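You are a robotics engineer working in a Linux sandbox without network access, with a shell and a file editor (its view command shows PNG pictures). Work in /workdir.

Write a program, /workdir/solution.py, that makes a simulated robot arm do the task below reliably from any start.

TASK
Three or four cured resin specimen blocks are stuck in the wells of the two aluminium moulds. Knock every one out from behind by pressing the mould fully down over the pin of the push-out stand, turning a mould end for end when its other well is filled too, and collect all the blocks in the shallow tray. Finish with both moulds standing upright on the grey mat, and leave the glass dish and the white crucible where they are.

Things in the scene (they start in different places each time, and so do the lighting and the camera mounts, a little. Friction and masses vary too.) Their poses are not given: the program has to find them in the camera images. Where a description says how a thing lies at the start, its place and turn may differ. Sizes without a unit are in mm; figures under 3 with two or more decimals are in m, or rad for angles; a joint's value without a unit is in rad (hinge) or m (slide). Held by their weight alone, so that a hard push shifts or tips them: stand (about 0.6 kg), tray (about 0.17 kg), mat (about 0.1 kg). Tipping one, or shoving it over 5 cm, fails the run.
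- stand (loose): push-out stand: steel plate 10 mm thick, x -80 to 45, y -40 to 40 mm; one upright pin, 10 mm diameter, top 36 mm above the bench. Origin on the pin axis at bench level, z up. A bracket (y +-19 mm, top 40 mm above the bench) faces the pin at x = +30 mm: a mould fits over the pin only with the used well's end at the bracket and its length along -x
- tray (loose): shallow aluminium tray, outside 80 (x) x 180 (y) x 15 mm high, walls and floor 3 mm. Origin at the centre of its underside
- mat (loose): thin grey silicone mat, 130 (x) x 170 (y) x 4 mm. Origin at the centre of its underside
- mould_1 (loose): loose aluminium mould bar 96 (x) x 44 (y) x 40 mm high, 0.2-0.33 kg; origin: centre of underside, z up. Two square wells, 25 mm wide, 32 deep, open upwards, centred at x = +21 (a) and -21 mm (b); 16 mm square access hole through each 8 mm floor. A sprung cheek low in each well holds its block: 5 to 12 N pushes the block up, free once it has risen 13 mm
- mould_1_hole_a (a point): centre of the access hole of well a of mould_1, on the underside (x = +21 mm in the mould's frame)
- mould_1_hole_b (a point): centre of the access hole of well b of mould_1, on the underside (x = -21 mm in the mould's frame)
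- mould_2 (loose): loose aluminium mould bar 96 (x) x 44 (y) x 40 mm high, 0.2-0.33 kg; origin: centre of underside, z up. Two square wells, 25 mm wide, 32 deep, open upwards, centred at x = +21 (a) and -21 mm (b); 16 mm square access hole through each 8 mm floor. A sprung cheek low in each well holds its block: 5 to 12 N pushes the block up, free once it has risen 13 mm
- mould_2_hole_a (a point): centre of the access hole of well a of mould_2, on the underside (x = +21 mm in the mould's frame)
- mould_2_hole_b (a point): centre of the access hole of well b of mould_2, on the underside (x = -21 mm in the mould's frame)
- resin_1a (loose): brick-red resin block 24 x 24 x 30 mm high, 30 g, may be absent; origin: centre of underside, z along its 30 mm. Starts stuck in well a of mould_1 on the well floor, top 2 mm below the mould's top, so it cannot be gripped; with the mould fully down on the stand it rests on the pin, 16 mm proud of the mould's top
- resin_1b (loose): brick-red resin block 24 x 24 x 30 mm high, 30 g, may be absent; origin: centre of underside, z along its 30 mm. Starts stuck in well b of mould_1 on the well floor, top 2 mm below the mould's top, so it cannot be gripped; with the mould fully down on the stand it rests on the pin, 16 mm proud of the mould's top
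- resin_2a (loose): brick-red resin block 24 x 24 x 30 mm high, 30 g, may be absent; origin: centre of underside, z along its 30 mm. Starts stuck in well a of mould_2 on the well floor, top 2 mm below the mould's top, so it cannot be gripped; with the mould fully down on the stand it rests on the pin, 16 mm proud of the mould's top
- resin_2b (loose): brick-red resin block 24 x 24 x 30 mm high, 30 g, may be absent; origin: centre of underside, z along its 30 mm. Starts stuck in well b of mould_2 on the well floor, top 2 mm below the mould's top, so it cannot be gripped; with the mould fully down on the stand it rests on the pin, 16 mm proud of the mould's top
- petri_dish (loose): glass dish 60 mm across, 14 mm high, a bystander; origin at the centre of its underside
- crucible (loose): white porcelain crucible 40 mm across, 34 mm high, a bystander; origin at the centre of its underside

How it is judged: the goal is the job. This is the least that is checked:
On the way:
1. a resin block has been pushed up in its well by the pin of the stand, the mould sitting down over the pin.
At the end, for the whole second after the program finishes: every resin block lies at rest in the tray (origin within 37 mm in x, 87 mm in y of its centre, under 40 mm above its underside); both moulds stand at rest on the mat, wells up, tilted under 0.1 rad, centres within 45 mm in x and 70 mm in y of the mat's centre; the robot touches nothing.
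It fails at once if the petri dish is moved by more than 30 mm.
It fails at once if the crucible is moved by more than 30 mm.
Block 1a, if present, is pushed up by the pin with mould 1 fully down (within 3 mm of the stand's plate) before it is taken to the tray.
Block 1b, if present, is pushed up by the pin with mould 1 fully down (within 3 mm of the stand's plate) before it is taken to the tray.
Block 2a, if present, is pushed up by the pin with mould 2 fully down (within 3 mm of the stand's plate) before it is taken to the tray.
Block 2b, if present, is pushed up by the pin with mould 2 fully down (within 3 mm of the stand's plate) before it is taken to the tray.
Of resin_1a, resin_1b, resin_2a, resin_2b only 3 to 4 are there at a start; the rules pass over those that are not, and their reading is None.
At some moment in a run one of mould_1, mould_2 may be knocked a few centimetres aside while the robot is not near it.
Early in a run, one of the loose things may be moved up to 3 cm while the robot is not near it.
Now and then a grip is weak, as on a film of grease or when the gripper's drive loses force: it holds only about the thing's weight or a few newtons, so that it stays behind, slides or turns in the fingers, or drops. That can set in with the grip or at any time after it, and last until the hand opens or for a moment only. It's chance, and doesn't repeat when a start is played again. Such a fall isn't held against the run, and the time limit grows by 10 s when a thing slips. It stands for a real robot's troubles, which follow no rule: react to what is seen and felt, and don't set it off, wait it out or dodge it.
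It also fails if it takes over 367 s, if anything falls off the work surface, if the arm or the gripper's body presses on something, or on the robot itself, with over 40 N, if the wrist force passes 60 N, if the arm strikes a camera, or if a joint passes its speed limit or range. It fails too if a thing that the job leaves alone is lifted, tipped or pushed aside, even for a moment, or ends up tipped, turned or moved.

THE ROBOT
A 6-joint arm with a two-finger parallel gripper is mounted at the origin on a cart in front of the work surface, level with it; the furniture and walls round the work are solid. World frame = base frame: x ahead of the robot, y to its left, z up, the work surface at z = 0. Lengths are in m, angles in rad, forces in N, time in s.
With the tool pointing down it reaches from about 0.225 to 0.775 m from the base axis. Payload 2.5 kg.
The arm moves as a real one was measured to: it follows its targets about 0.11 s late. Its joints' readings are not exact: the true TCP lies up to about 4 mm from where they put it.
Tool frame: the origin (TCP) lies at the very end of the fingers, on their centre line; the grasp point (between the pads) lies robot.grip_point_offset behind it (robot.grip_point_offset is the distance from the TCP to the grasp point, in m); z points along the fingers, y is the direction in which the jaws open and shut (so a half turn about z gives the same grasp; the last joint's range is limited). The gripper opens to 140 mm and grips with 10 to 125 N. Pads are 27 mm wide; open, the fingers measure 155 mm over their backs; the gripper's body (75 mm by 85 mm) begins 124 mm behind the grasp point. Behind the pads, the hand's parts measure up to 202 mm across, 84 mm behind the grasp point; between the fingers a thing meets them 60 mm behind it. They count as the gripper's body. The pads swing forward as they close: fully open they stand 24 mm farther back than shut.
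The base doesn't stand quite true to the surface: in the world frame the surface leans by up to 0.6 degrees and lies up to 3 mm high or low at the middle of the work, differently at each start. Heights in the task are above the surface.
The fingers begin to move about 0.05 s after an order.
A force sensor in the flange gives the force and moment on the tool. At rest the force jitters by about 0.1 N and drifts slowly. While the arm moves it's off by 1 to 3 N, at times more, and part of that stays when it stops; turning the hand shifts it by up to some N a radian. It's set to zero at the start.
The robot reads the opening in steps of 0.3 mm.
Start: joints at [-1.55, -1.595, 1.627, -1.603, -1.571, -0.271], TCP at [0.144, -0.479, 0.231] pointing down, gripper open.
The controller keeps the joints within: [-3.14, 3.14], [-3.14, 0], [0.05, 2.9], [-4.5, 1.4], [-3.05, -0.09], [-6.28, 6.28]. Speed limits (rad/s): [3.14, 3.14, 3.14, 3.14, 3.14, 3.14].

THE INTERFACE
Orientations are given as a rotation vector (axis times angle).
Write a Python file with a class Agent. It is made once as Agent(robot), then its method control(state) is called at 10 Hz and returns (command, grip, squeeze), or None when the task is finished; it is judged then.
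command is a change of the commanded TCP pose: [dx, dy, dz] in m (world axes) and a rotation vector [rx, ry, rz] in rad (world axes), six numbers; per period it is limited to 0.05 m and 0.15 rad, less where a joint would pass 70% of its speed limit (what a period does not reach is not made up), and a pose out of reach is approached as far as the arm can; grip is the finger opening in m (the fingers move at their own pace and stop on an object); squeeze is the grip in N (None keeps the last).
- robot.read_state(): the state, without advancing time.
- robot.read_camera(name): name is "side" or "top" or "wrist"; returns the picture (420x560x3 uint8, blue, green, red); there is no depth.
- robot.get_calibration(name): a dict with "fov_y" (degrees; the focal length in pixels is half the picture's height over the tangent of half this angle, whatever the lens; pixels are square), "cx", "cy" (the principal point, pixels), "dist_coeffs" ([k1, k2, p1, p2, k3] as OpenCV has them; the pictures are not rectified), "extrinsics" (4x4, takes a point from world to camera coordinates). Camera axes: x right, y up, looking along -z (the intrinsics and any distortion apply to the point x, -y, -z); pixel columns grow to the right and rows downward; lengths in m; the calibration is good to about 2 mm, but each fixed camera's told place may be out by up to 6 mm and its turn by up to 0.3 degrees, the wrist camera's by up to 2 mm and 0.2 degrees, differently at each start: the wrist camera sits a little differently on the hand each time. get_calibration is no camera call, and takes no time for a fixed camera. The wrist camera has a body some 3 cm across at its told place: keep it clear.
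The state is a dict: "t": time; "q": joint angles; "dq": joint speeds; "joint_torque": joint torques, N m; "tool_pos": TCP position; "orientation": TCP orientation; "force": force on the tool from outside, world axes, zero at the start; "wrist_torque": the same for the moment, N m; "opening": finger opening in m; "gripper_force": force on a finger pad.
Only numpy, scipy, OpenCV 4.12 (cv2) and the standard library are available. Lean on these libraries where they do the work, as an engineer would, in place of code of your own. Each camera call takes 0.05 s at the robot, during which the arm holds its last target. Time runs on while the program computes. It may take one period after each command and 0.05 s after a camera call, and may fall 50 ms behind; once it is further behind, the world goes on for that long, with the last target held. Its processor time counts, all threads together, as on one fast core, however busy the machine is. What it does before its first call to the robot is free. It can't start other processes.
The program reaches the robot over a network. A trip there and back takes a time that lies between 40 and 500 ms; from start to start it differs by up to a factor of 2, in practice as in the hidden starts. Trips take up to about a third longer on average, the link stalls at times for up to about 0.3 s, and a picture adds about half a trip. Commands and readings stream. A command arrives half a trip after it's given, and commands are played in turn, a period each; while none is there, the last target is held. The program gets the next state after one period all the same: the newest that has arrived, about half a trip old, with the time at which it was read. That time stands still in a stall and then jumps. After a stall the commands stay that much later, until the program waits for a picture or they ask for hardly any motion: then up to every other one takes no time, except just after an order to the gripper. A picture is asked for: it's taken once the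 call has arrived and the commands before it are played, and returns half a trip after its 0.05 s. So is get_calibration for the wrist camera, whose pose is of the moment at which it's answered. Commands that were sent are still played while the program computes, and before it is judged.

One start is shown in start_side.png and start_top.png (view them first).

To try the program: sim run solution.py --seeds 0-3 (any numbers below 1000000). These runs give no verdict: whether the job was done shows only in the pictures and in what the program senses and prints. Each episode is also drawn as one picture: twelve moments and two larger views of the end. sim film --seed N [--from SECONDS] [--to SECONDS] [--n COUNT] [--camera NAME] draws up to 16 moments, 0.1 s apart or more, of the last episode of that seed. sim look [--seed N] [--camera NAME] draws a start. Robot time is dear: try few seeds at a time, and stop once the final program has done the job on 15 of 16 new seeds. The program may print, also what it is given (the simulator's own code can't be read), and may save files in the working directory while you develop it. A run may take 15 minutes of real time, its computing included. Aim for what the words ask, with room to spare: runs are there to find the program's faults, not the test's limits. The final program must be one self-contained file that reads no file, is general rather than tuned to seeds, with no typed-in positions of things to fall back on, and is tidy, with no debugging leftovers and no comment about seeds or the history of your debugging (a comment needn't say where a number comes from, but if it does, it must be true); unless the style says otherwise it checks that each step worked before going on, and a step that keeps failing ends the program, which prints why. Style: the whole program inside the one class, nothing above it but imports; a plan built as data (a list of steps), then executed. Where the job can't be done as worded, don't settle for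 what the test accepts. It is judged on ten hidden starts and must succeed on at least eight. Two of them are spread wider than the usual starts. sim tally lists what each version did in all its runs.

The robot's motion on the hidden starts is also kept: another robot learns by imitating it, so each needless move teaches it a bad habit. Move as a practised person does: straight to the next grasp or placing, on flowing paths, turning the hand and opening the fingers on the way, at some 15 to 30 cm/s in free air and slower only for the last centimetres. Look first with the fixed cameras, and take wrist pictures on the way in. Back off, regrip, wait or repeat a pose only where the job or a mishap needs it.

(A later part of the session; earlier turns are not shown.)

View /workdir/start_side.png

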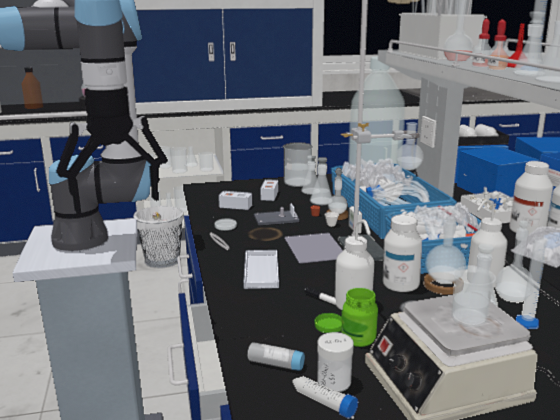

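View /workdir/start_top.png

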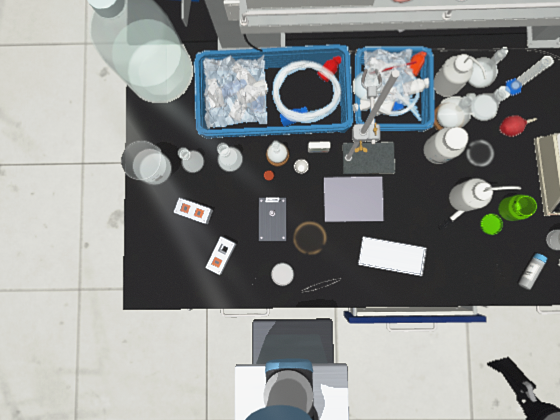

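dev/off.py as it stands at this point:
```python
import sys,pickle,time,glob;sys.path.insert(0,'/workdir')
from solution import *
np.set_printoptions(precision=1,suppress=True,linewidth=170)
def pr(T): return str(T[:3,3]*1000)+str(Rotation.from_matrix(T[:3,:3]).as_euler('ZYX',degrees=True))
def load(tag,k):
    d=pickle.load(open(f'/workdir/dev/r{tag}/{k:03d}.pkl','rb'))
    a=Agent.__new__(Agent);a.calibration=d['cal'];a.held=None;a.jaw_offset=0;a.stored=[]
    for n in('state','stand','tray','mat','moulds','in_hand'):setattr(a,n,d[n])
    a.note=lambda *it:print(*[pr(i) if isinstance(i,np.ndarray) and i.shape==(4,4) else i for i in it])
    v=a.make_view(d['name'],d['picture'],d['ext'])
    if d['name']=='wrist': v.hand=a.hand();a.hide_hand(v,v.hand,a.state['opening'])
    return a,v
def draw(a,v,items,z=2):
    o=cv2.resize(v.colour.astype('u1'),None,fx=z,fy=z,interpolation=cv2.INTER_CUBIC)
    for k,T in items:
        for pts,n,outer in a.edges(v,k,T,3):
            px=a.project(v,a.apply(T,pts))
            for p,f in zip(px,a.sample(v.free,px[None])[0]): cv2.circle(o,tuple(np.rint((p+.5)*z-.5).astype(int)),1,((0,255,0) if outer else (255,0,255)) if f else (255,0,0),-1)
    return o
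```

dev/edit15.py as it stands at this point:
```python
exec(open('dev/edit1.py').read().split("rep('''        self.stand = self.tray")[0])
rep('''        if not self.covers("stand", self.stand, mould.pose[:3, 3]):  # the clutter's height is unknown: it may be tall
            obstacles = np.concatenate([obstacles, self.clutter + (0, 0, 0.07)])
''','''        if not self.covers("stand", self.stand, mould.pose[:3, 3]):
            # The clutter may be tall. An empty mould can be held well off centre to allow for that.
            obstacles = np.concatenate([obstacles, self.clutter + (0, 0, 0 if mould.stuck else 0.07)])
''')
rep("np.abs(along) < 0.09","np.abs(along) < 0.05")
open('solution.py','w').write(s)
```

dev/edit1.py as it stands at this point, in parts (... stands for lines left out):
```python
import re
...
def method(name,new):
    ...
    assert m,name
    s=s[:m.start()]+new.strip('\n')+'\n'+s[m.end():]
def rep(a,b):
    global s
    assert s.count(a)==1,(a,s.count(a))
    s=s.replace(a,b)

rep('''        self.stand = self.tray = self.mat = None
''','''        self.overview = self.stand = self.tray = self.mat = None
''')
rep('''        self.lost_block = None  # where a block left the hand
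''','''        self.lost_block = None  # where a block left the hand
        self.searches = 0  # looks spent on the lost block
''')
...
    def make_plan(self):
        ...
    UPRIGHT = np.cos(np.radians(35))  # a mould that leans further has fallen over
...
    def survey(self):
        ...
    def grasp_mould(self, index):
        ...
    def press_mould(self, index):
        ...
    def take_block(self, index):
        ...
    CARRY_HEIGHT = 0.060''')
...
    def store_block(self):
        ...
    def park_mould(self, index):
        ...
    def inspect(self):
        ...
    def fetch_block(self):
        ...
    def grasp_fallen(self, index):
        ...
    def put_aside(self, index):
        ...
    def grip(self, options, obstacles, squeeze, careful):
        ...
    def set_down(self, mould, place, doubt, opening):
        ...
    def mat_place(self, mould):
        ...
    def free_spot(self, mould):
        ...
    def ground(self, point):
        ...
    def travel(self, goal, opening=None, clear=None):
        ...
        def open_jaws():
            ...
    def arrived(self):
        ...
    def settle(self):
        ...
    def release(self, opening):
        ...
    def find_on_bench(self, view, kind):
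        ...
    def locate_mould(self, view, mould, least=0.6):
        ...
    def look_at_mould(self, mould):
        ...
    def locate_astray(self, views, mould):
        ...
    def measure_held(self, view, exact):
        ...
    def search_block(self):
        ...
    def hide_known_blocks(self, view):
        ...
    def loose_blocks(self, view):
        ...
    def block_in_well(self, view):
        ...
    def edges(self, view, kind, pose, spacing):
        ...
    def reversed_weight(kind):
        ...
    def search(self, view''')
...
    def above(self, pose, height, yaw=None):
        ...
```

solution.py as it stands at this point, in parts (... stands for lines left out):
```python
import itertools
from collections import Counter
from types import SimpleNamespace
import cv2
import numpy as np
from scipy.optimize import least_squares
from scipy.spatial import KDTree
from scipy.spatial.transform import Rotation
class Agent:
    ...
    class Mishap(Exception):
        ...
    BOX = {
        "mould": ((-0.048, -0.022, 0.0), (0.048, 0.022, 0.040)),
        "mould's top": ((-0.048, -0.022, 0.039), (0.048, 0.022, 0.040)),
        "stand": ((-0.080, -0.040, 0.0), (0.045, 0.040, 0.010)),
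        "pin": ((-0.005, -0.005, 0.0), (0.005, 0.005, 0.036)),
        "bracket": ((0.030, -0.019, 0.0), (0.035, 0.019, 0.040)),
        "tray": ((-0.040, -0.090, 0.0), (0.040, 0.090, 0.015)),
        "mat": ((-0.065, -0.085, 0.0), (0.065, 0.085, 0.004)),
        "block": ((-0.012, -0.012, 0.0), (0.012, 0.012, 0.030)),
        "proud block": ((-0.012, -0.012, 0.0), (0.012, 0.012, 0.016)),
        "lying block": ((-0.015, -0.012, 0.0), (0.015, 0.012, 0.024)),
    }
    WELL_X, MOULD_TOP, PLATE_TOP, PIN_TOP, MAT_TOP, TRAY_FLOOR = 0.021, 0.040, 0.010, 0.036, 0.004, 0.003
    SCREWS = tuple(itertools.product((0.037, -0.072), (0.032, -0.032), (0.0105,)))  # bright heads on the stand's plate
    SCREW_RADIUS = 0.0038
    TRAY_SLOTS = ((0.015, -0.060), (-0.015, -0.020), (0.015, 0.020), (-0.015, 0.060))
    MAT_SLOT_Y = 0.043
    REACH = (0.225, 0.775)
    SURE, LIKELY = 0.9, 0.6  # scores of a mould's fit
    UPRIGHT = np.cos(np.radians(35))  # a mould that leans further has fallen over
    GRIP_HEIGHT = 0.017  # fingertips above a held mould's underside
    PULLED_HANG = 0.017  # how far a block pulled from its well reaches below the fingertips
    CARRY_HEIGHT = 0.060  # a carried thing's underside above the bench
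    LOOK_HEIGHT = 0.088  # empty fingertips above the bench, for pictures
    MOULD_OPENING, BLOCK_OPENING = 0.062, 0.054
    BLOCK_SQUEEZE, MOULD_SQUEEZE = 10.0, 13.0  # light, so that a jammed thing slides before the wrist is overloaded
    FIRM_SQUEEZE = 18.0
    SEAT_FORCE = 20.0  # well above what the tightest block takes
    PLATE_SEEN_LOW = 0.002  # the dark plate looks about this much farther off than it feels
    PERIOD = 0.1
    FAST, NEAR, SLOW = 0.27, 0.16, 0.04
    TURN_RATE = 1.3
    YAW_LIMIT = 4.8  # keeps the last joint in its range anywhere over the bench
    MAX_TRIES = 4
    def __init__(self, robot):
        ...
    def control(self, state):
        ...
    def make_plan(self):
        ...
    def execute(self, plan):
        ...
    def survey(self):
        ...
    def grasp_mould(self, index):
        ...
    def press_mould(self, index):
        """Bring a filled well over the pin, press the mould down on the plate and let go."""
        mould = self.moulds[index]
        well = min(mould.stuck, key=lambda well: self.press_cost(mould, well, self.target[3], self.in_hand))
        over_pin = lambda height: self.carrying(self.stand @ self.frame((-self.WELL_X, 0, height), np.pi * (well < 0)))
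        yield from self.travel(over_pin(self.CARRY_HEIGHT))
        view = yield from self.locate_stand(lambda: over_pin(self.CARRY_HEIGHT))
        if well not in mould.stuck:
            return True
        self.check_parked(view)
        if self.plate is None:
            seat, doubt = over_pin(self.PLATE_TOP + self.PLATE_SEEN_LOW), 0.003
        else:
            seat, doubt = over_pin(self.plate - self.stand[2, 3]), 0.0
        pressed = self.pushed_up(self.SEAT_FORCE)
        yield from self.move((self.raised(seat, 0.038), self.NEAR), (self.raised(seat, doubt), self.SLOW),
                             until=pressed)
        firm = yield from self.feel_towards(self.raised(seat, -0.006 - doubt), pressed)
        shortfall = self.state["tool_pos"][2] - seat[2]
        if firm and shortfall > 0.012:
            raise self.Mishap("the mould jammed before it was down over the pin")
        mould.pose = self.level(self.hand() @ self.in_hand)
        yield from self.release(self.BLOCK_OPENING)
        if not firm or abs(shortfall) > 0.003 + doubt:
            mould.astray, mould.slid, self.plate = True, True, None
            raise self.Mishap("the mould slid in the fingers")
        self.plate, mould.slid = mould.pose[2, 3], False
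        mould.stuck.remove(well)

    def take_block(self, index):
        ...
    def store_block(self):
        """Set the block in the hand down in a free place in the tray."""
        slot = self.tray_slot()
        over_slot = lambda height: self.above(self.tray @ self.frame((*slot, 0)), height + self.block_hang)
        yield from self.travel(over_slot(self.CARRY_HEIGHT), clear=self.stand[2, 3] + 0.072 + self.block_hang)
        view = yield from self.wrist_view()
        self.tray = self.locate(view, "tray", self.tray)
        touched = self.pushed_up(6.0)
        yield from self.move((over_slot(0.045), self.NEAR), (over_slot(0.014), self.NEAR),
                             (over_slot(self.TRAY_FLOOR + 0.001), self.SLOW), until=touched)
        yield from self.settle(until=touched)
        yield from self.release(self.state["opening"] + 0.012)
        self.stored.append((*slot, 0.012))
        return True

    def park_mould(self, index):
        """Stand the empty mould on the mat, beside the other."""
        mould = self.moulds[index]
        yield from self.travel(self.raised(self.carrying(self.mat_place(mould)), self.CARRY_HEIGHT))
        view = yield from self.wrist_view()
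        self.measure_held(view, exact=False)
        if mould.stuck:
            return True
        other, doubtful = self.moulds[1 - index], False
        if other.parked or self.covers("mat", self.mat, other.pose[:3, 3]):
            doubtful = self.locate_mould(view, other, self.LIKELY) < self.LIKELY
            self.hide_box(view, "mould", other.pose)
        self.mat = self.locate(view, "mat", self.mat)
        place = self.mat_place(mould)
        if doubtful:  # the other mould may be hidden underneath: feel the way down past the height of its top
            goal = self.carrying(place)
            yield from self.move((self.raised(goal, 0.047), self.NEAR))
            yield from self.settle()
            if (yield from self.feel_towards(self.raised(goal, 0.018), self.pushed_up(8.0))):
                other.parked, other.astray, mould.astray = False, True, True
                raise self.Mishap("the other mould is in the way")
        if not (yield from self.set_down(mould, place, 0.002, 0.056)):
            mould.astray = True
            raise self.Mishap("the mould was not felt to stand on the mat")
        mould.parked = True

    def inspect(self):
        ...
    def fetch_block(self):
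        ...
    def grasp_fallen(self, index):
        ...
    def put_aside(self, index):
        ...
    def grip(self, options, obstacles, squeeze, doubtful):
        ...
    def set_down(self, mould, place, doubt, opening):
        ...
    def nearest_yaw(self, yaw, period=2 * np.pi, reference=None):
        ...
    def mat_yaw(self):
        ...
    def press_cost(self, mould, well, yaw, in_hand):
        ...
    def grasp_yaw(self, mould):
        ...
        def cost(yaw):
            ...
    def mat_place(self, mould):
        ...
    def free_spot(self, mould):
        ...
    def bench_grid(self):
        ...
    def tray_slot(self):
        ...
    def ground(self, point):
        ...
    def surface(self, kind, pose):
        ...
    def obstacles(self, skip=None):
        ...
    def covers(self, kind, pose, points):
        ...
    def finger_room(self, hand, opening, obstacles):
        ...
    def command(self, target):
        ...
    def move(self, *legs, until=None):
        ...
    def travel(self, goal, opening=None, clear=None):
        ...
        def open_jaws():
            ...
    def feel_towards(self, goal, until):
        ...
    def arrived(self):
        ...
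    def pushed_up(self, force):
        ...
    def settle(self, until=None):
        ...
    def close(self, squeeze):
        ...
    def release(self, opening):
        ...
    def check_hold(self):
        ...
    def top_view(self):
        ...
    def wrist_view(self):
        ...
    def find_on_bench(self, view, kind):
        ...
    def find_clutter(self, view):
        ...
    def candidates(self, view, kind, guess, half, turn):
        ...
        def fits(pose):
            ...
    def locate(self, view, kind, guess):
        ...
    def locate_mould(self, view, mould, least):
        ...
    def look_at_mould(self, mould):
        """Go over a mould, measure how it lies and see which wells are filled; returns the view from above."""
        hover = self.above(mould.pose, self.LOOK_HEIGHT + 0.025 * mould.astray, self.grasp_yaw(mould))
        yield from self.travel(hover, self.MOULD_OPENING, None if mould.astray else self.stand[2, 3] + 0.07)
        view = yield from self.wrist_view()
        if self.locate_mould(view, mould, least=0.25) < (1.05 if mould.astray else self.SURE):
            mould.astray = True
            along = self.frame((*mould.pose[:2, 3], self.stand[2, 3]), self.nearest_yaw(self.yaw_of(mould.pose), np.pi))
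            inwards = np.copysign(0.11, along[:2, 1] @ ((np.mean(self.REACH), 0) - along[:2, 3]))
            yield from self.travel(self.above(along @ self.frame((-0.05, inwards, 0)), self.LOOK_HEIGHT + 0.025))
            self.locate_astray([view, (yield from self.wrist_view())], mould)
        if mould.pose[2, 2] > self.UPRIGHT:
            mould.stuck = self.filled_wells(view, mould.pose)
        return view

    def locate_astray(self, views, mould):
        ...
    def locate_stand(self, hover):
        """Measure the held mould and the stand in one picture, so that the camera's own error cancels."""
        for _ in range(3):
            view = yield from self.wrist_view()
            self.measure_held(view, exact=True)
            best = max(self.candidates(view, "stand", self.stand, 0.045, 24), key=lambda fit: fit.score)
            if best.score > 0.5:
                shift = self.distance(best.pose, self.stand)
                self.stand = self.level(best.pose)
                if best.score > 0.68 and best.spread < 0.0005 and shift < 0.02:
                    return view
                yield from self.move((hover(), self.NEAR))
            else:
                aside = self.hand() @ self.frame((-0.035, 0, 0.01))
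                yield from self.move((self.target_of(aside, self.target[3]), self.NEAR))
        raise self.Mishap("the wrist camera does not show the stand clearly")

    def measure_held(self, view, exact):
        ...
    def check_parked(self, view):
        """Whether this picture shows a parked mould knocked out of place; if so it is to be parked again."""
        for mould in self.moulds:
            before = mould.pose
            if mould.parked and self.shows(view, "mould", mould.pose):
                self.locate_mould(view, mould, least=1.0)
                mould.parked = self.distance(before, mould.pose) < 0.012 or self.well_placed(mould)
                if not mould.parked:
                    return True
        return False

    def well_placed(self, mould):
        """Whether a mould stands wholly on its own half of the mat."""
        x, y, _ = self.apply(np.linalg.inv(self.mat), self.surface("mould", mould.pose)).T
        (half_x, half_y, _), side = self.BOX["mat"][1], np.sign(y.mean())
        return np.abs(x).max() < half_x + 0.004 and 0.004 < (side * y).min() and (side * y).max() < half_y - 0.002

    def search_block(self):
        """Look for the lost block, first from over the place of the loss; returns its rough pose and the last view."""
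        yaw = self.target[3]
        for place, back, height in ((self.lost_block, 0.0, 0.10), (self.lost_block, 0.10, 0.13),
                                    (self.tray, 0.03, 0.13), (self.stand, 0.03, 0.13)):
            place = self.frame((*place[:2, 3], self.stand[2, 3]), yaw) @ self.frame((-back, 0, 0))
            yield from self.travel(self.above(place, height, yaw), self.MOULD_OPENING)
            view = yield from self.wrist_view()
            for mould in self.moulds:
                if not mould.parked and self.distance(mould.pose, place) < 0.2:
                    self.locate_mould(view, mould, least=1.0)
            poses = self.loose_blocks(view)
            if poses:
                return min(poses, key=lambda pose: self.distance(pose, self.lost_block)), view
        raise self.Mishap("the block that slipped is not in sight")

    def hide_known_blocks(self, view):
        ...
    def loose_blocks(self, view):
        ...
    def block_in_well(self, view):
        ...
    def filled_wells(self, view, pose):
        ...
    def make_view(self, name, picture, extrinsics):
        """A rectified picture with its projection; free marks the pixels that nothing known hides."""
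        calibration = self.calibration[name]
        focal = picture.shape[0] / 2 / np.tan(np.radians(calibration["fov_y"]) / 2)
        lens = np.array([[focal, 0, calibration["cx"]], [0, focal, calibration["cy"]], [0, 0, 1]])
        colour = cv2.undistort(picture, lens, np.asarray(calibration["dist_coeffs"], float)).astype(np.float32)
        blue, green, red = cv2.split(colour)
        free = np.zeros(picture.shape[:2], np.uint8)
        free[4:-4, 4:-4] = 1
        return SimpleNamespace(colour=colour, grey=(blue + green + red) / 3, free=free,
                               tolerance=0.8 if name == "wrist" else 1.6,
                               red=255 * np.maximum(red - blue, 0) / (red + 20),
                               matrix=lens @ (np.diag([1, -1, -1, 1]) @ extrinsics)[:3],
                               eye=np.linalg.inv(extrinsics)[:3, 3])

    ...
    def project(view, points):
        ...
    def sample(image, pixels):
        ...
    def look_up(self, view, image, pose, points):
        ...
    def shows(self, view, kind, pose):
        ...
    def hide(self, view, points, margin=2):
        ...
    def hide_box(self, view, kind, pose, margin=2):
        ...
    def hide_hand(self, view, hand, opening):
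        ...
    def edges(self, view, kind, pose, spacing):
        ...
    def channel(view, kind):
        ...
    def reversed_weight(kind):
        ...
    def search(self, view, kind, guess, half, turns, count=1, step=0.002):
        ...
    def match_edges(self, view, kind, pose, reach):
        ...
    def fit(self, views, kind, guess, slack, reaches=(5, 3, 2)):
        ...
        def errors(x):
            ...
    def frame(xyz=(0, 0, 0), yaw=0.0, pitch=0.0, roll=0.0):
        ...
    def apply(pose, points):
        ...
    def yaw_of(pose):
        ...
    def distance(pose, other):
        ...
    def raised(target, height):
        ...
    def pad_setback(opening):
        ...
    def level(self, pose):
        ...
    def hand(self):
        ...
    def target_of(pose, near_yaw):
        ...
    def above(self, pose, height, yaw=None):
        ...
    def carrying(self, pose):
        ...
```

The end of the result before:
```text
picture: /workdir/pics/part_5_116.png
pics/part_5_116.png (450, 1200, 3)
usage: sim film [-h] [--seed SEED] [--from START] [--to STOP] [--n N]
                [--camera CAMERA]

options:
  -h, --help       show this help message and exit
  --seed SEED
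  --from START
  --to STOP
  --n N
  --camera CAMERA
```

```bash
cd /workdir && mkdir -p dev/tf && g(){ s=$1; shift; for t in "$@"; do f=$(sim film --seed $s --from $t --to $t --n 1 --camera top | awk '{print $2}'); cp $f dev/tf/${s}_$t.png; done; }
g 106 0.1 51.8 65.9; g 110 0.1 55.8 80.3; g 111 0.1 53 66.5; g 116 0.1 57.4; g 118 0.1 53.6 68; g 112 0.1 54 68.5; g 113 0.1 50 64.5; g 114 0.1 51 66; g 115 0.1 51 66; g 117 0.1 62.5; g 119 0.1 55.5
cat > dev/t15.py <<'EOF'
from off import *
import os
tags={106:'82660',110:'52969',111:'26983',116:'46592',118:'00677'}
get=lambda f:cv2.resize(cv2.imread(f)[:450,:600],(560,420),interpolation=cv2.INTER_AREA)
o=[];rng=np.random.default_rng(0)
for s in sorted({int(os.path.basename(f)[:3]) for f in glob.glob('dev/tf/*')}):
    a,v=load(tags.get(s,'82660'),1);a.moulds=[];mk=lambda f:a.make_view('top',get(f),a.calibration['top']['extrinsics'])
    a.top_view=lambda:mk(f'dev/tf/{s}_0.1.png');a.target=np.zeros(6);a.command=lambda t:0;list(a.survey());a.in_hand=np.eye(4)
    m=a.moulds[0];home=a.mat_place(m)
    if s==112: home=a.mat@a.frame((-.008,-.043,.004))
    for f in sorted(glob.glob(f'dev/tf/{s}_[1-9]*')):
        v=mk(f);t=time.time();fs=sorted(a.candidates(v,'mould',home,.08,60),key=lambda f:-f.score);t=time.time()-t
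        b=fs[0];other=next((x for x in fs if a.distance(x.pose,b.pose)>.012),None)
        print(f[7:],'%.2f/%.2f at %.0f mm'%(b.support,b.score,1e3*a.distance(b.pose,home)),'next %.2f at %.0f'%(other.score,1e3*a.distance(other.pose,b.pose)) if other else '','t %.2f'%t)
        c=a.project(v,home[:3,3]).astype(int)*3;im=draw(a,v,[('mould',b.pose)],3)[c[1]-160:c[1]+160,c[0]-180:c[0]+180].copy();cv2.putText(im,f[7:-4],(5,20),0,.6,(0,255,255),2);o.append(im)
while len(o)%5:o.append(0*o[0])
cv2.imwrite('m.png',np.vstack([np.hstack(o[i:i+5]) for i in range(0,len(o),5)]))
EOF
python3 dev/t15.py
```

View /workdir/m.png

```text
106_51.8.png 0.73/0.39 at 41 mm next 0.33 at 42 t 0.30
106_65.9.png 0.63/0.35 at 38 mm next 0.32 at 49 t 0.31
110_55.8.png 1.00/0.53 at 42 mm next 0.48 at 13 t 0.31
110_80.3.png 0.90/0.47 at 13 mm next 0.35 at 13 t 0.30
111_53.png 1.00/0.54 at 1 mm next 0.50 at 21 t 0.31
111_66.5.png 1.00/0.53 at 9 mm next 0.47 at 19 t 0.31
112_54.png 0.64/0.77 at 52 mm next 0.69 at 14 t 0.29
112_68.5.png 0.64/0.77 at 52 mm next 0.69 at 14 t 0.30
113_50.png 1.00/0.53 at 74 mm next 0.48 at 20 t 0.30
113_64.5.png 1.00/0.53 at 74 mm next 0.48 at 20 t 0.31
114_51.png 0.98/0.50 at 16 mm next 0.48 at 20 t 0.30
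114_66.png 0.95/0.47 at 9 mm next 0.43 at 20 t 0.31
115_51.png 0.93/0.48 at 18 mm next 0.45 at 18 t 0.27
115_66.png 0.93/0.48 at 18 mm next 0.45 at 18 t 0.28
116_57.4.png 0.95/0.50 at 58 mm next 0.32 at 39 t 0.29
117_62.5.png 0.79/0.39 at 87 mm next 0.36 at 88 t 0.32
118_53.6.png 1.00/0.51 at 19 mm next 0.48 at 27 t 0.27
118_68.png 1.00/0.51 at 19 mm next 0.48 at 27 t 0.27
119_55.5.png 0.90/0.48 at 83 mm next 0.48 at 17 t 0.28
```

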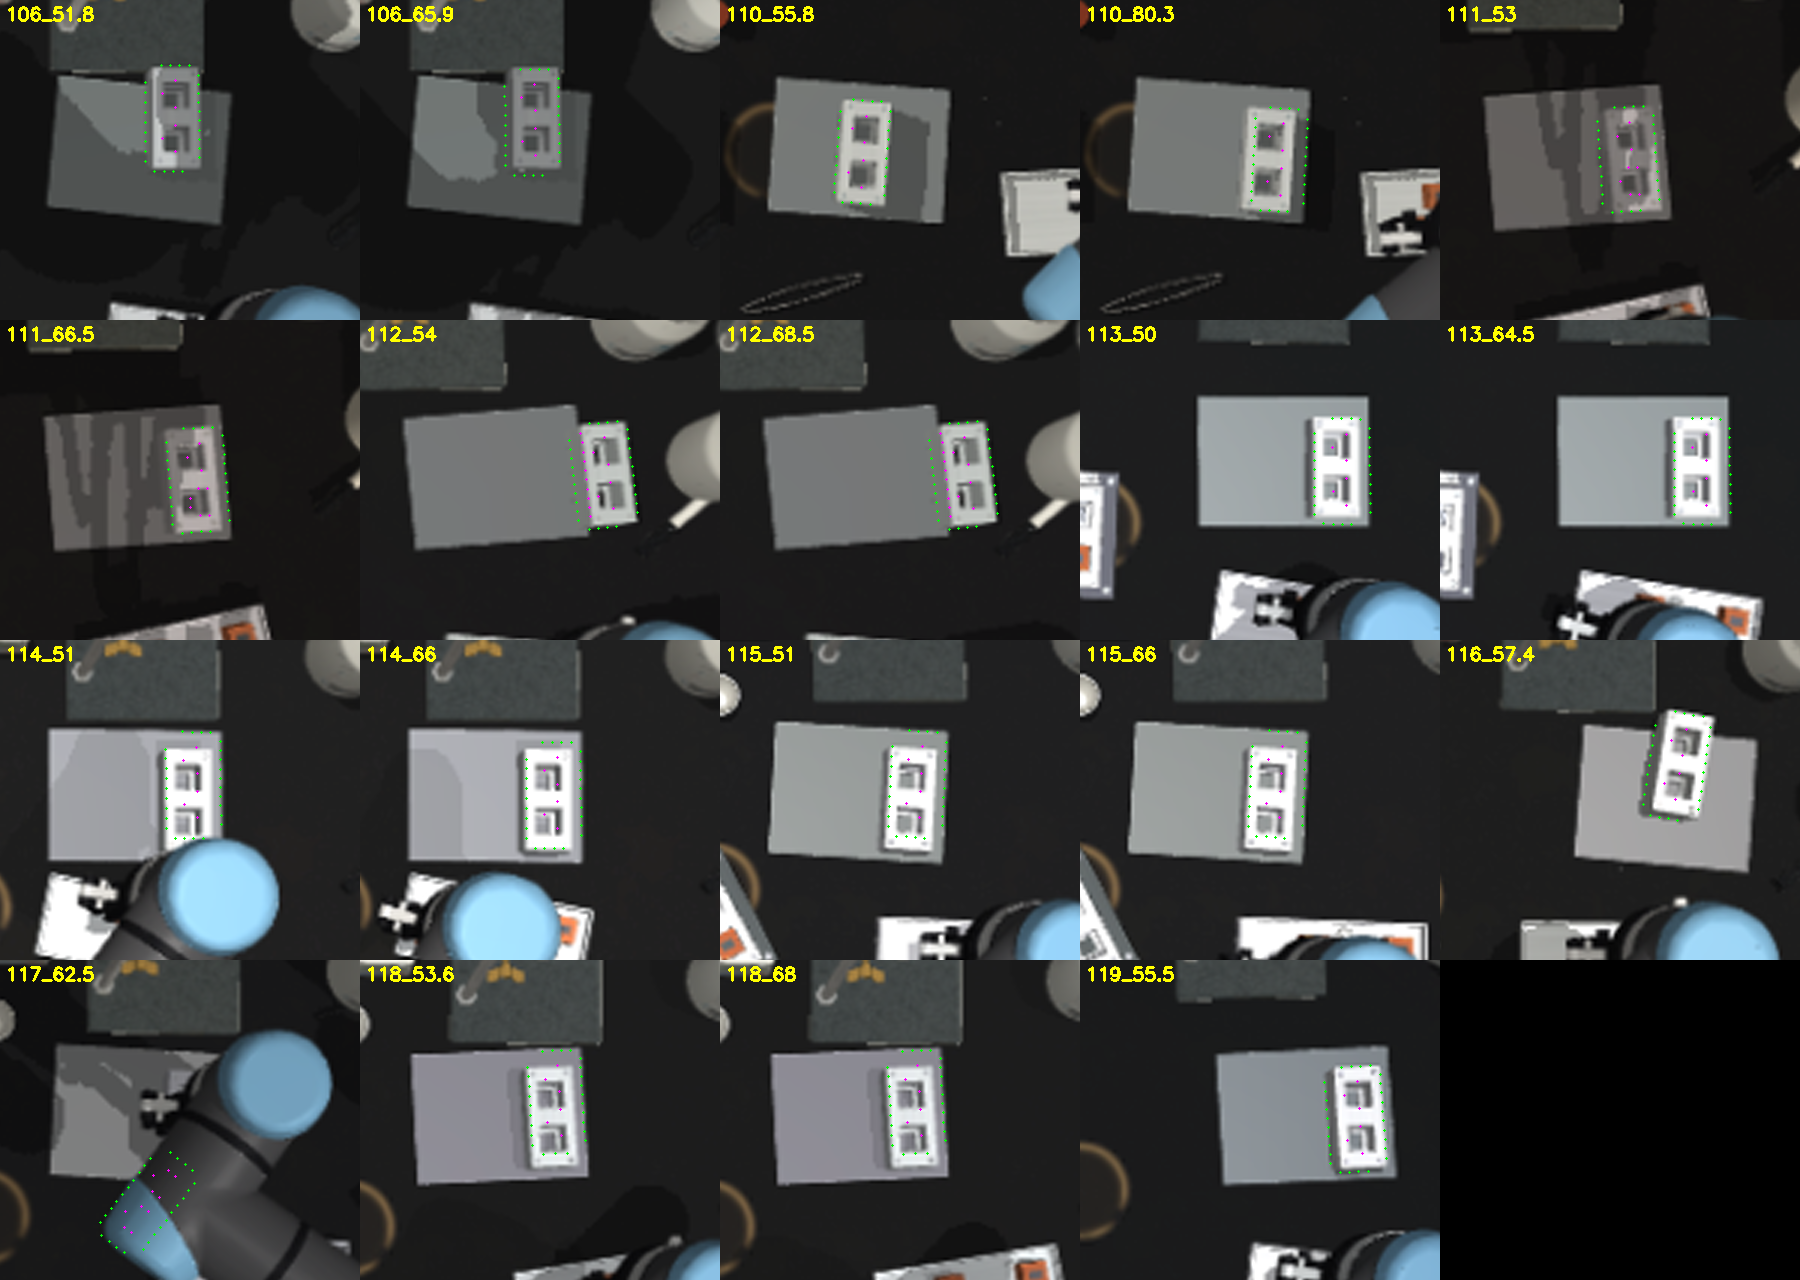

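```bash
cd /workdir && cat > dev/edit16.py <<'EOF'
exec(open('dev/edit1.py').read().split("rep('''        self.stand = self.tray")[0])
rep('''    def well_placed(self, mould):''','''    def spot_mould(self, view, guess):
        """The best match near the guess for a mould's top face with its two dark wells: (correlation, pose)."""
        step, half = 0.002, 0.13
        x, y = np.meshgrid(np.arange(-0.047, 0.048, step), np.arange(-0.021, 0.022, step))
        face = (np.maximum(np.abs(np.abs(x) - self.WELL_X), np.abs(y)) > 0.0125).astype(np.float32)
        across = np.arange(-half, half, step)
        grid = np.stack(np.broadcast_arrays(across, across[:, None], self.MOULD_TOP), -1)
        matches = []
        for turn in np.radians(np.arange(-30, 31, 5)):
            turned = guess @ self.frame(yaw=turn)
            plan = self.sample(view.grey, self.project(view, self.apply(turned, grid)))
            _, score, _, (col, row) = cv2.minMaxLoc(cv2.matchTemplate(plan, face, cv2.TM_CCOEFF_NORMED))
            matches.append((score, turned @ self.frame((across[col] - x[0, 0], across[row] - y[0, 0], 0))))
        return max(matches, key=lambda match: match[0])

    def well_placed(self, mould):''')
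open('solution.py','w').write(s)
EOF
python3 dev/edit16.py; python3 - <<'EOF'
s=open('/workdir/dev/t15.py').read()
a=s.index("        v=mk(f);t=");b=s.index("        c=a.project")
s=s[:a]+'''        if s in(113,119,117):home=a.mat@a.frame((-.008,-.043,.004))
        v=mk(f);t=time.time();sc,p=a.spot_mould(v,home);t=time.time()-t;b=SimpleNamespace(pose=p)
        v2=mk(f);cv2.fillConvexPoly(v2.grey,cv2.convexHull(a.project(v2,a.surface('mould',p)).astype('i4')),float(np.median(a.look_up(v2,v2.grey,p,a.surface('mould',np.eye(4))))))
        print(f[7:],'%.2f at %.0f mm'%(sc,1e3*a.distance(p,home)),'without %.2f'%a.spot_mould(v2,home)[0],'t %.3f'%t)
'''+s[b:]
open('/workdir/dev/t16.py','w').write(s)
EOF
python3 dev/t16.py
```

View /workdir/m.png

```text
106_51.8.png 0.67 at 39 mm without 0.35 t 0.014
106_65.9.png 0.79 at 39 mm without 0.43 t 0.012
110_55.8.png 0.89 at 41 mm without 0.43 t 0.011
110_80.3.png 0.88 at 1 mm without 0.40 t 0.011
111_53.png 0.65 at 1 mm without 0.39 t 0.010
111_66.5.png 0.67 at 1 mm without 0.47 t 0.010
112_54.png 0.62 at 51 mm without 0.39 t 0.011
112_68.5.png 0.62 at 51 mm without 0.39 t 0.010
113_50.png 0.71 at 25 mm without 0.35 t 0.011
113_64.5.png 0.71 at 25 mm without 0.35 t 0.011
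114_51.png 0.62 at 1 mm without 0.42 t 0.011
114_66.png 0.83 at 1 mm without 0.39 t 0.011
115_51.png 0.82 at 1 mm without 0.34 t 0.010
115_66.png 0.82 at 1 mm without 0.34 t 0.010
116_57.4.png 0.83 at 61 mm without 0.36 t 0.011
117_62.5.png 0.41 at 37 mm without 0.43 t 0.012
118_53.6.png 0.83 at 1 mm without 0.38 t 0.011
118_68.png 0.83 at 1 mm without 0.38 t 0.012
119_55.5.png 0.78 at 1 mm without 0.32 t 0.012
```

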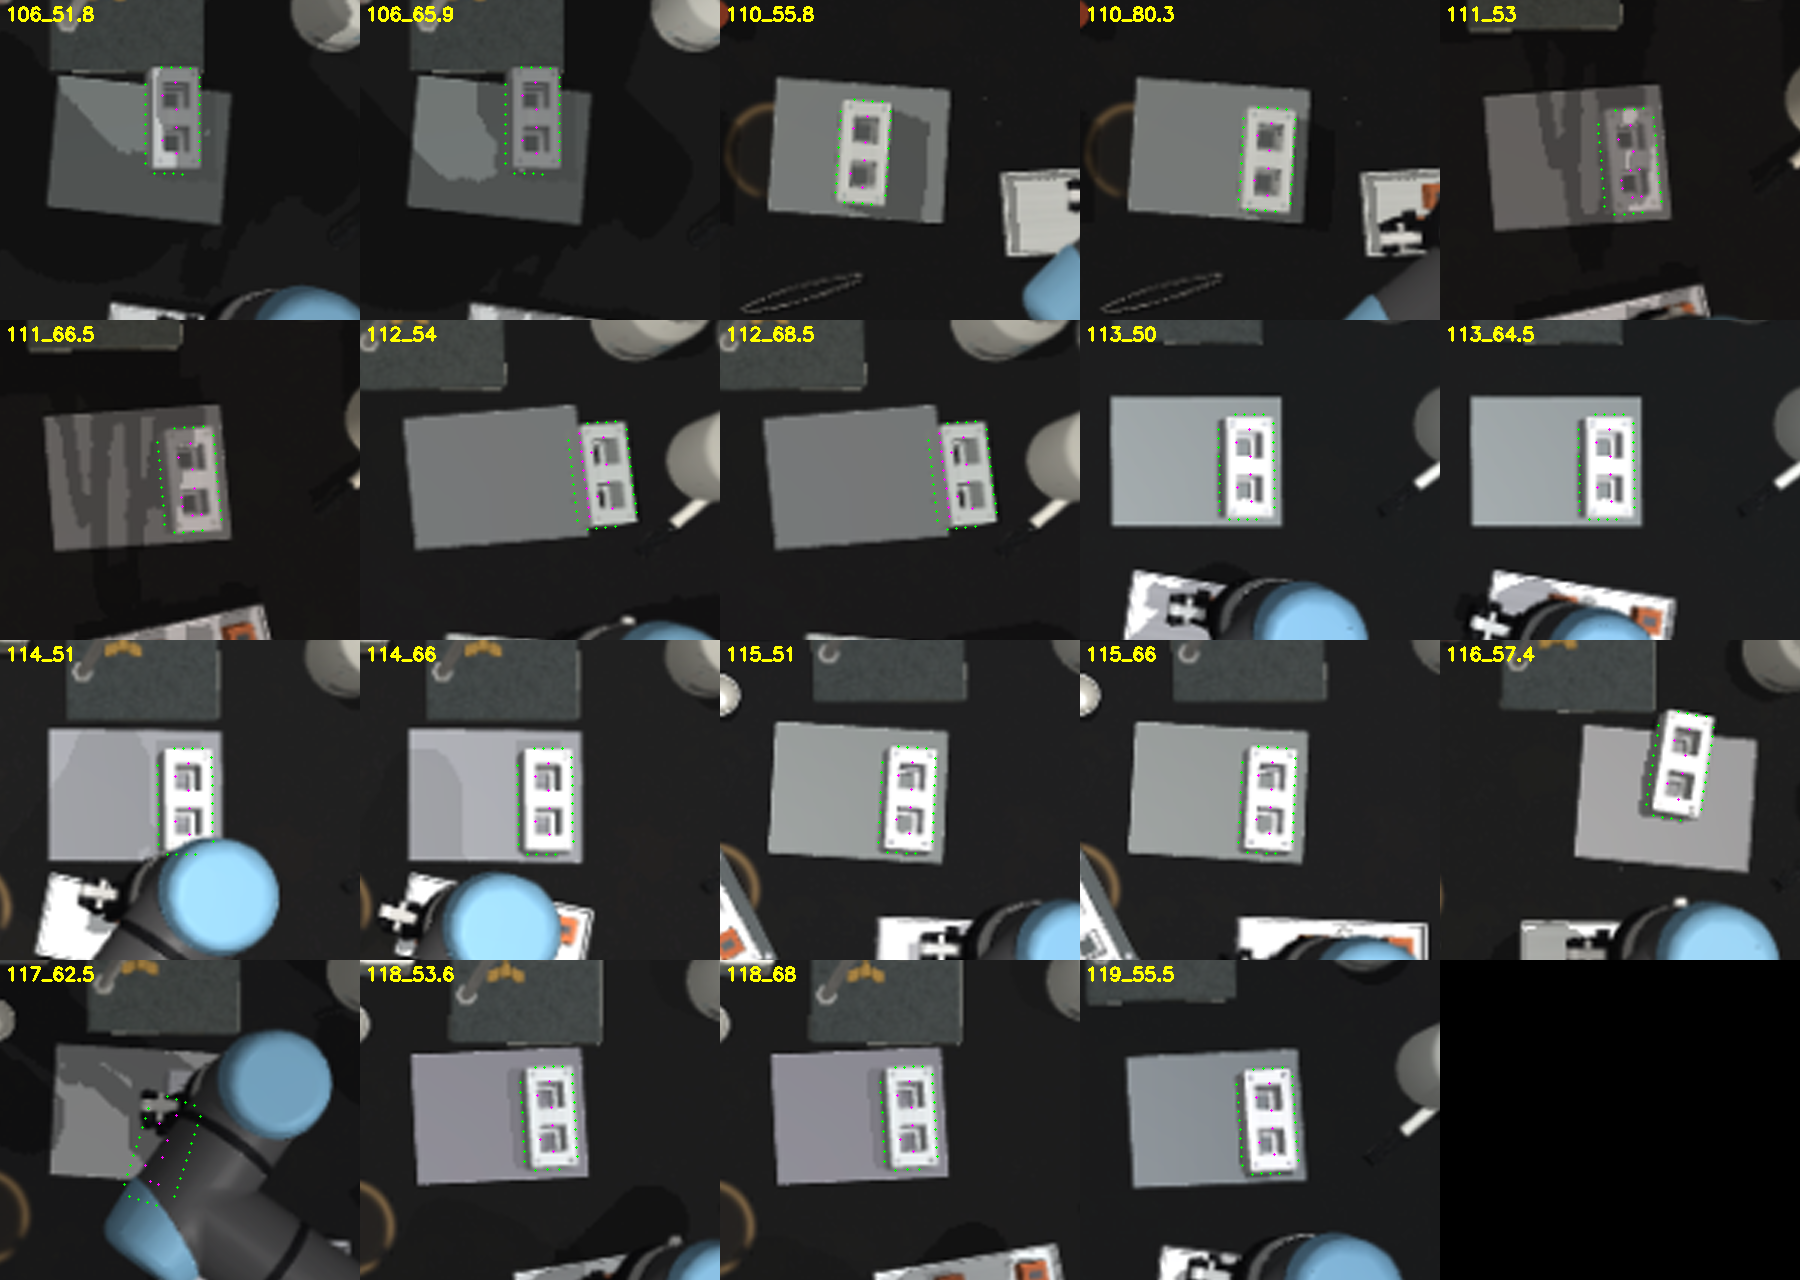

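```bash
cd /workdir && cat > dev/edit17.py <<'EOF'
exec(open('dev/edit1.py').read().split("rep('''        self.stand = self.tray")[0])
rep('''        view = yield from self.locate_stand(lambda: over_pin(self.CARRY_HEIGHT))
        if well not in mould.stuck:
            return True
        self.check_parked(view)
''','''        yield from self.locate_stand(lambda: over_pin(self.CARRY_HEIGHT))
        if well not in mould.stuck:
            return True
''')
rep('''                if best.score > 0.68 and best.spread < 0.0005 and shift < 0.02:
                    return view
''','''                if best.score > 0.68 and best.spread < 0.0005 and shift < 0.02:
                    return
''')
rep('''        """Set the block in the hand down in a free place in the tray."""''',
'''        """Set the block in the hand down in a free place in the tray. From here the arm leaves the mat in view."""''')
rep('''        self.tray = self.locate(view, "tray", self.tray)
''','''        self.tray = self.locate(view, "tray", self.tray)
        if any(mould.parked for mould in self.moulds):
            self.check_parked(self.top_view())
''')
rep('''                self.locate_mould(view, mould, least=1.0)
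                mould.parked = self.distance''','''                if view.name == "wrist":
                    self.locate_mould(view, mould, least=1.0)
                else:
                    correlation, pose = self.spot_mould(view, before)
                    if correlation > 0.53 and self.distance(pose, before) > 0.018:
                        mould.pose = pose
                mould.parked = self.distance''')
rep('''        return SimpleNamespace(colour=colour, grey''','''        return SimpleNamespace(name=name, colour=colour, grey''')
rep('''            doubtful = self.locate_mould(view, other, self.LIKELY) < self.LIKELY
''','''            doubtful = self.locate_mould(view, other, self.LIKELY) < 0.8
''')
rep('''            yield from self.travel(self.above(along @ self.frame((-0.05, inwards, 0)), self.LOOK_HEIGHT + 0.025))
''','''            room = lambda pose: min(np.linalg.norm(self.clutter[:, :2] - pose[:2, 3], axis=1).min(), 0.10)
            aside = max((along @ self.frame((ahead, inwards, 0)) for ahead in (-0.05, 0, 0.05)), key=room)
            yield from self.travel(self.above(aside, self.LOOK_HEIGHT + 0.025))
''')
open('solution.py','w').write(s)
EOF
python3 dev/edit17.py; awk 'length>120{print FILENAME":"NR": "length}' solution.py; cat >> dev/wrap.py <<'EOF'
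    def spot_mould(s, v, g):
        r=super().spot_mould(v,g); s.note('spot',r[0],r[1],'moved',1e3*s.distance(r[1],g)); return r
EOF
cat solution.py dev/wrap.py > dev/run.py; sim run dev/run.py --seeds 116,112 2>&1 | grep -v -E " (stand|tray|held) "
```

```text
seed 116: ran (75.66 s, 2.64 s of it while the program computed)
  peaks (forces smoothed over 0.04 s; joint_speed as a share of its limit): {'wrist_N': 29.19, 'joint_speed': 0.55}
  printed:
    tag 46592
      0.2 #1 next ('grasp_mould', 0)
      5.8 #2 mould 0.957 1.35 0.000326 [612.4 254.7   0.5][-71.9   0.    0. ]
      7.4 #2 next ('press_mould', 0)
      12.4 #3 felt True from 30.3 goal 18.3 at 27.1
      17.4 #4 next ('grasp_mould', 0)
      19.7 #5 mould 1 1.31 0.000368 [511.9 -53.4   8.5][12.6  0.1 -0. ]
      21.0 #5 next ('press_mould', 0)
      26.6 #6 felt True from 27.7 goal 21.7 at 27.7
      31.5 #7 next ('grasp_mould', 0)
      33.7 #8 mould 0.934 1.35 0.000292 [511.  -56.1   9.1][-167.5   -0.     0. ]
      35.0 #8 next ('park_mould', 0)
      37.2 #9 mat 1 1 0.00027 [ 611.  -324.1   -3.2][-3.5 -0.   0. ]
      38.9 #9 felt True from 20.4 goal 11.4 at 19.3
      43.1 #10 mould 0.993 1.39 0.000326 [469.  411.    0.4][43.4 -0.1 -0. ]
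      44.7 #10 next ('press_mould', 1)
      50.1 #11 felt True from 26.5 goal 20.5 at 26.8
      53.6 #13 spot 0.866 [ 640.1 -327.4    0.8][171.5   0.    0. ] moved 58
      55.4 #13 next ('grasp_mould', 0)
      58.9 #14 mould 0.842 1.19 0.000412 [ 639.4 -331.1    3. ][171.8   0.   -0. ]
      60.5 #14 next ('park_mould', 0)
      62.0 #15 mat 1 1 0.000171 [ 610.4 -323.7   -3. ][-3.6  0.  -0. ]
      63.6 #15 felt True from 21.8 goal 12.8 at 19.9
      66.3 #16 mould 0.813 1.29 0.000285 [508.5 -56.4   8.4][-167.5   -0.     0. ]
      67.9 #16 next ('park_mould', 1)
      70.1 #17 mould 0.5 1.13 0.000377 [ 599.7 -366.1    2.6][176.2  -0.    0. ]
      70.1 #17 mat 1 1 0.000166 [ 610.8 -323.8   -3.3][-3.6  0.   0. ]
      72.1 #17 felt True from 22.3 goal 13.3 at 20.9
      73.9 #18 mould 0.505 0.986 0.000457 [ 599.2 -365.4    4.3][176.3   0.    0. ]
      73.9 #18 mould 0.86 1.33 0.000392 [ 605.5 -280.8    2.3][176.4   0.   -0. ]
    Done: 3 blocks in the tray, both moulds on the mat.
seed 112: ran (104.76 s, 5.8 s of it while the program computed)
  peaks (forces smoothed over 0.04 s; joint_speed as a share of its limit): {'wrist_N': 33.5, 'joint_speed': 0.46}
  printed:
    tag 78417
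      0.2 #1 next ('grasp_mould', 0)
      5.5 #2 mould 1 1.4 0.000276 [577.3 213.4  -4.3][-75.1   0.   -0. ]
      5.5 #2 mould 0.987 1.36 0.000819 [470.7 220.3  -2.5][-75.1   0.1  -0.1]
      7.4 #2 next ('press_mould', 0)
    8.3 s, press_mould: the mould slipped out of the fingers
      8.3 #2 next ('grasp_mould', 0)
      9.6 #3 mould 1 1.38 0.000343 [576.3 212.9  -3.7][-75.   0.  -0.]
      9.6 #3 mould 0.984 1.35 0.000746 [469.1 220.3  -4.8][-74.9   0.   -0. ]
      11.4 #3 next ('press_mould', 0)
      16.9 #4 felt True from 28.7 goal 16.7 at 24.4
      22.2 #5 next ('grasp_mould', 0)
      24.7 #6 mould 0.912 1.38 0.000383 [485.2 -47.    5.1][-24.7   0.1  -0. ]
      26.0 #6 next ('press_mould', 0)
      31.9 #7 felt True from 22.2 goal 16.2 at 21.9
      36.9 #8 next ('grasp_mould', 0)
      39.5 #9 mould 0.993 1.42 0.000379 [487.9 -45.2   4. ][155.1   0.1  -0. ]
      40.9 #9 next ('park_mould', 0)
      43.1 #10 mat 1 1 0.000232 [ 607.7 -296.6   -4.9][ 4.1 -0.   0. ]
      45.2 #10 felt True from 19 goal 10 at 15.9
      48.6 #11 mould 0.993 1.49 0.000348 [468.6 220.9  -5.1][-74.9   0.1  -0. ]
      49.9 #11 next ('press_mould', 1)
    50.9 s, press_mould: the mould slipped out of the fingers
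      50.9 #11 next ('grasp_mould', 1)
      52.4 #12 mould 1 1.47 0.000361 [468.3 221.1  -6.1][-74.8   0.1  -0. ]
      53.8 #12 next ('press_mould', 1)
      58.1 #13 felt True from 22.3 goal 16.3 at 22.3
      61.6 #15 spot 0.78 [ 600.8 -297.1   -0.9][-175.9    0.     0. ] moved 43
      63.4 #15 next ('grasp_mould', 0)
      66.9 #16 mould 0.622 0.738 0.000459 [ 611.4 -300.2   -0.5][-174.7   -0.    -0. ]
      68.7 #17 astray [ 597.2 -301.5   -1.8][-174.6    0.    -0. ]
      72.9 #17 next ('park_mould', 0)
      74.5 #18 mat 1 1 0.000179 [ 607.2 -296.7   -5.1][ 3.9 -0.1  0. ]
      76.6 #18 felt True from 17.8 goal 8.77 at 15.2
      79.2 #19 mould 0.855 1.33 0.000337 [485.3 -45.    4.1][-24.8  -0.1   0. ]
      80.6 #19 next ('press_mould', 1)
      86.6 #20 felt True from 20.8 goal 14.8 at 20.7
      90.0 #22 spot 0.784 [ 604.9 -336.9   -1.1][-176.1    0.     0. ] moved 4.24
      91.8 #22 next ('grasp_mould', 1)
      95.2 #23 mould 0.848 1.14 0.000351 [485.8 -45.1   4.5][155.7   0.    0. ]
      95.2 #23 mould 0.796 1.1 0.00247 [ 605.  -339.6   -0.7][-175.7    0.     0. ]
      97.2 #23 next ('park_mould', 1)
      99.3 #24 mould 0.739 1.36 0.000358 [ 603.2 -341.    -0.4][-176.     0.1    0.1]
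      99.3 #24 mat 1 1 0.000167 [ 608.1 -297.    -5.4][4. 0. 0.]
      101.3 #24 felt True from 18.1 goal 9.09 at 16.4
      103.0 #25 mould 0.808 1.36 0.000437 [ 603.  -340.7   -1.6][-176.    0.    0.]
      103.0 #25 mould 0.977 1.41 0.000413 [ 597.7 -254.9   -1.5][-176.     0.1   -0. ]
    Done: 4 blocks in the tray, both moulds on the mat.
seed 112 drawn, picture: /workdir/pics/film_45_112.png
seed 116 drawn, picture: /workdir/pics/film_45_116.png
2 run
```

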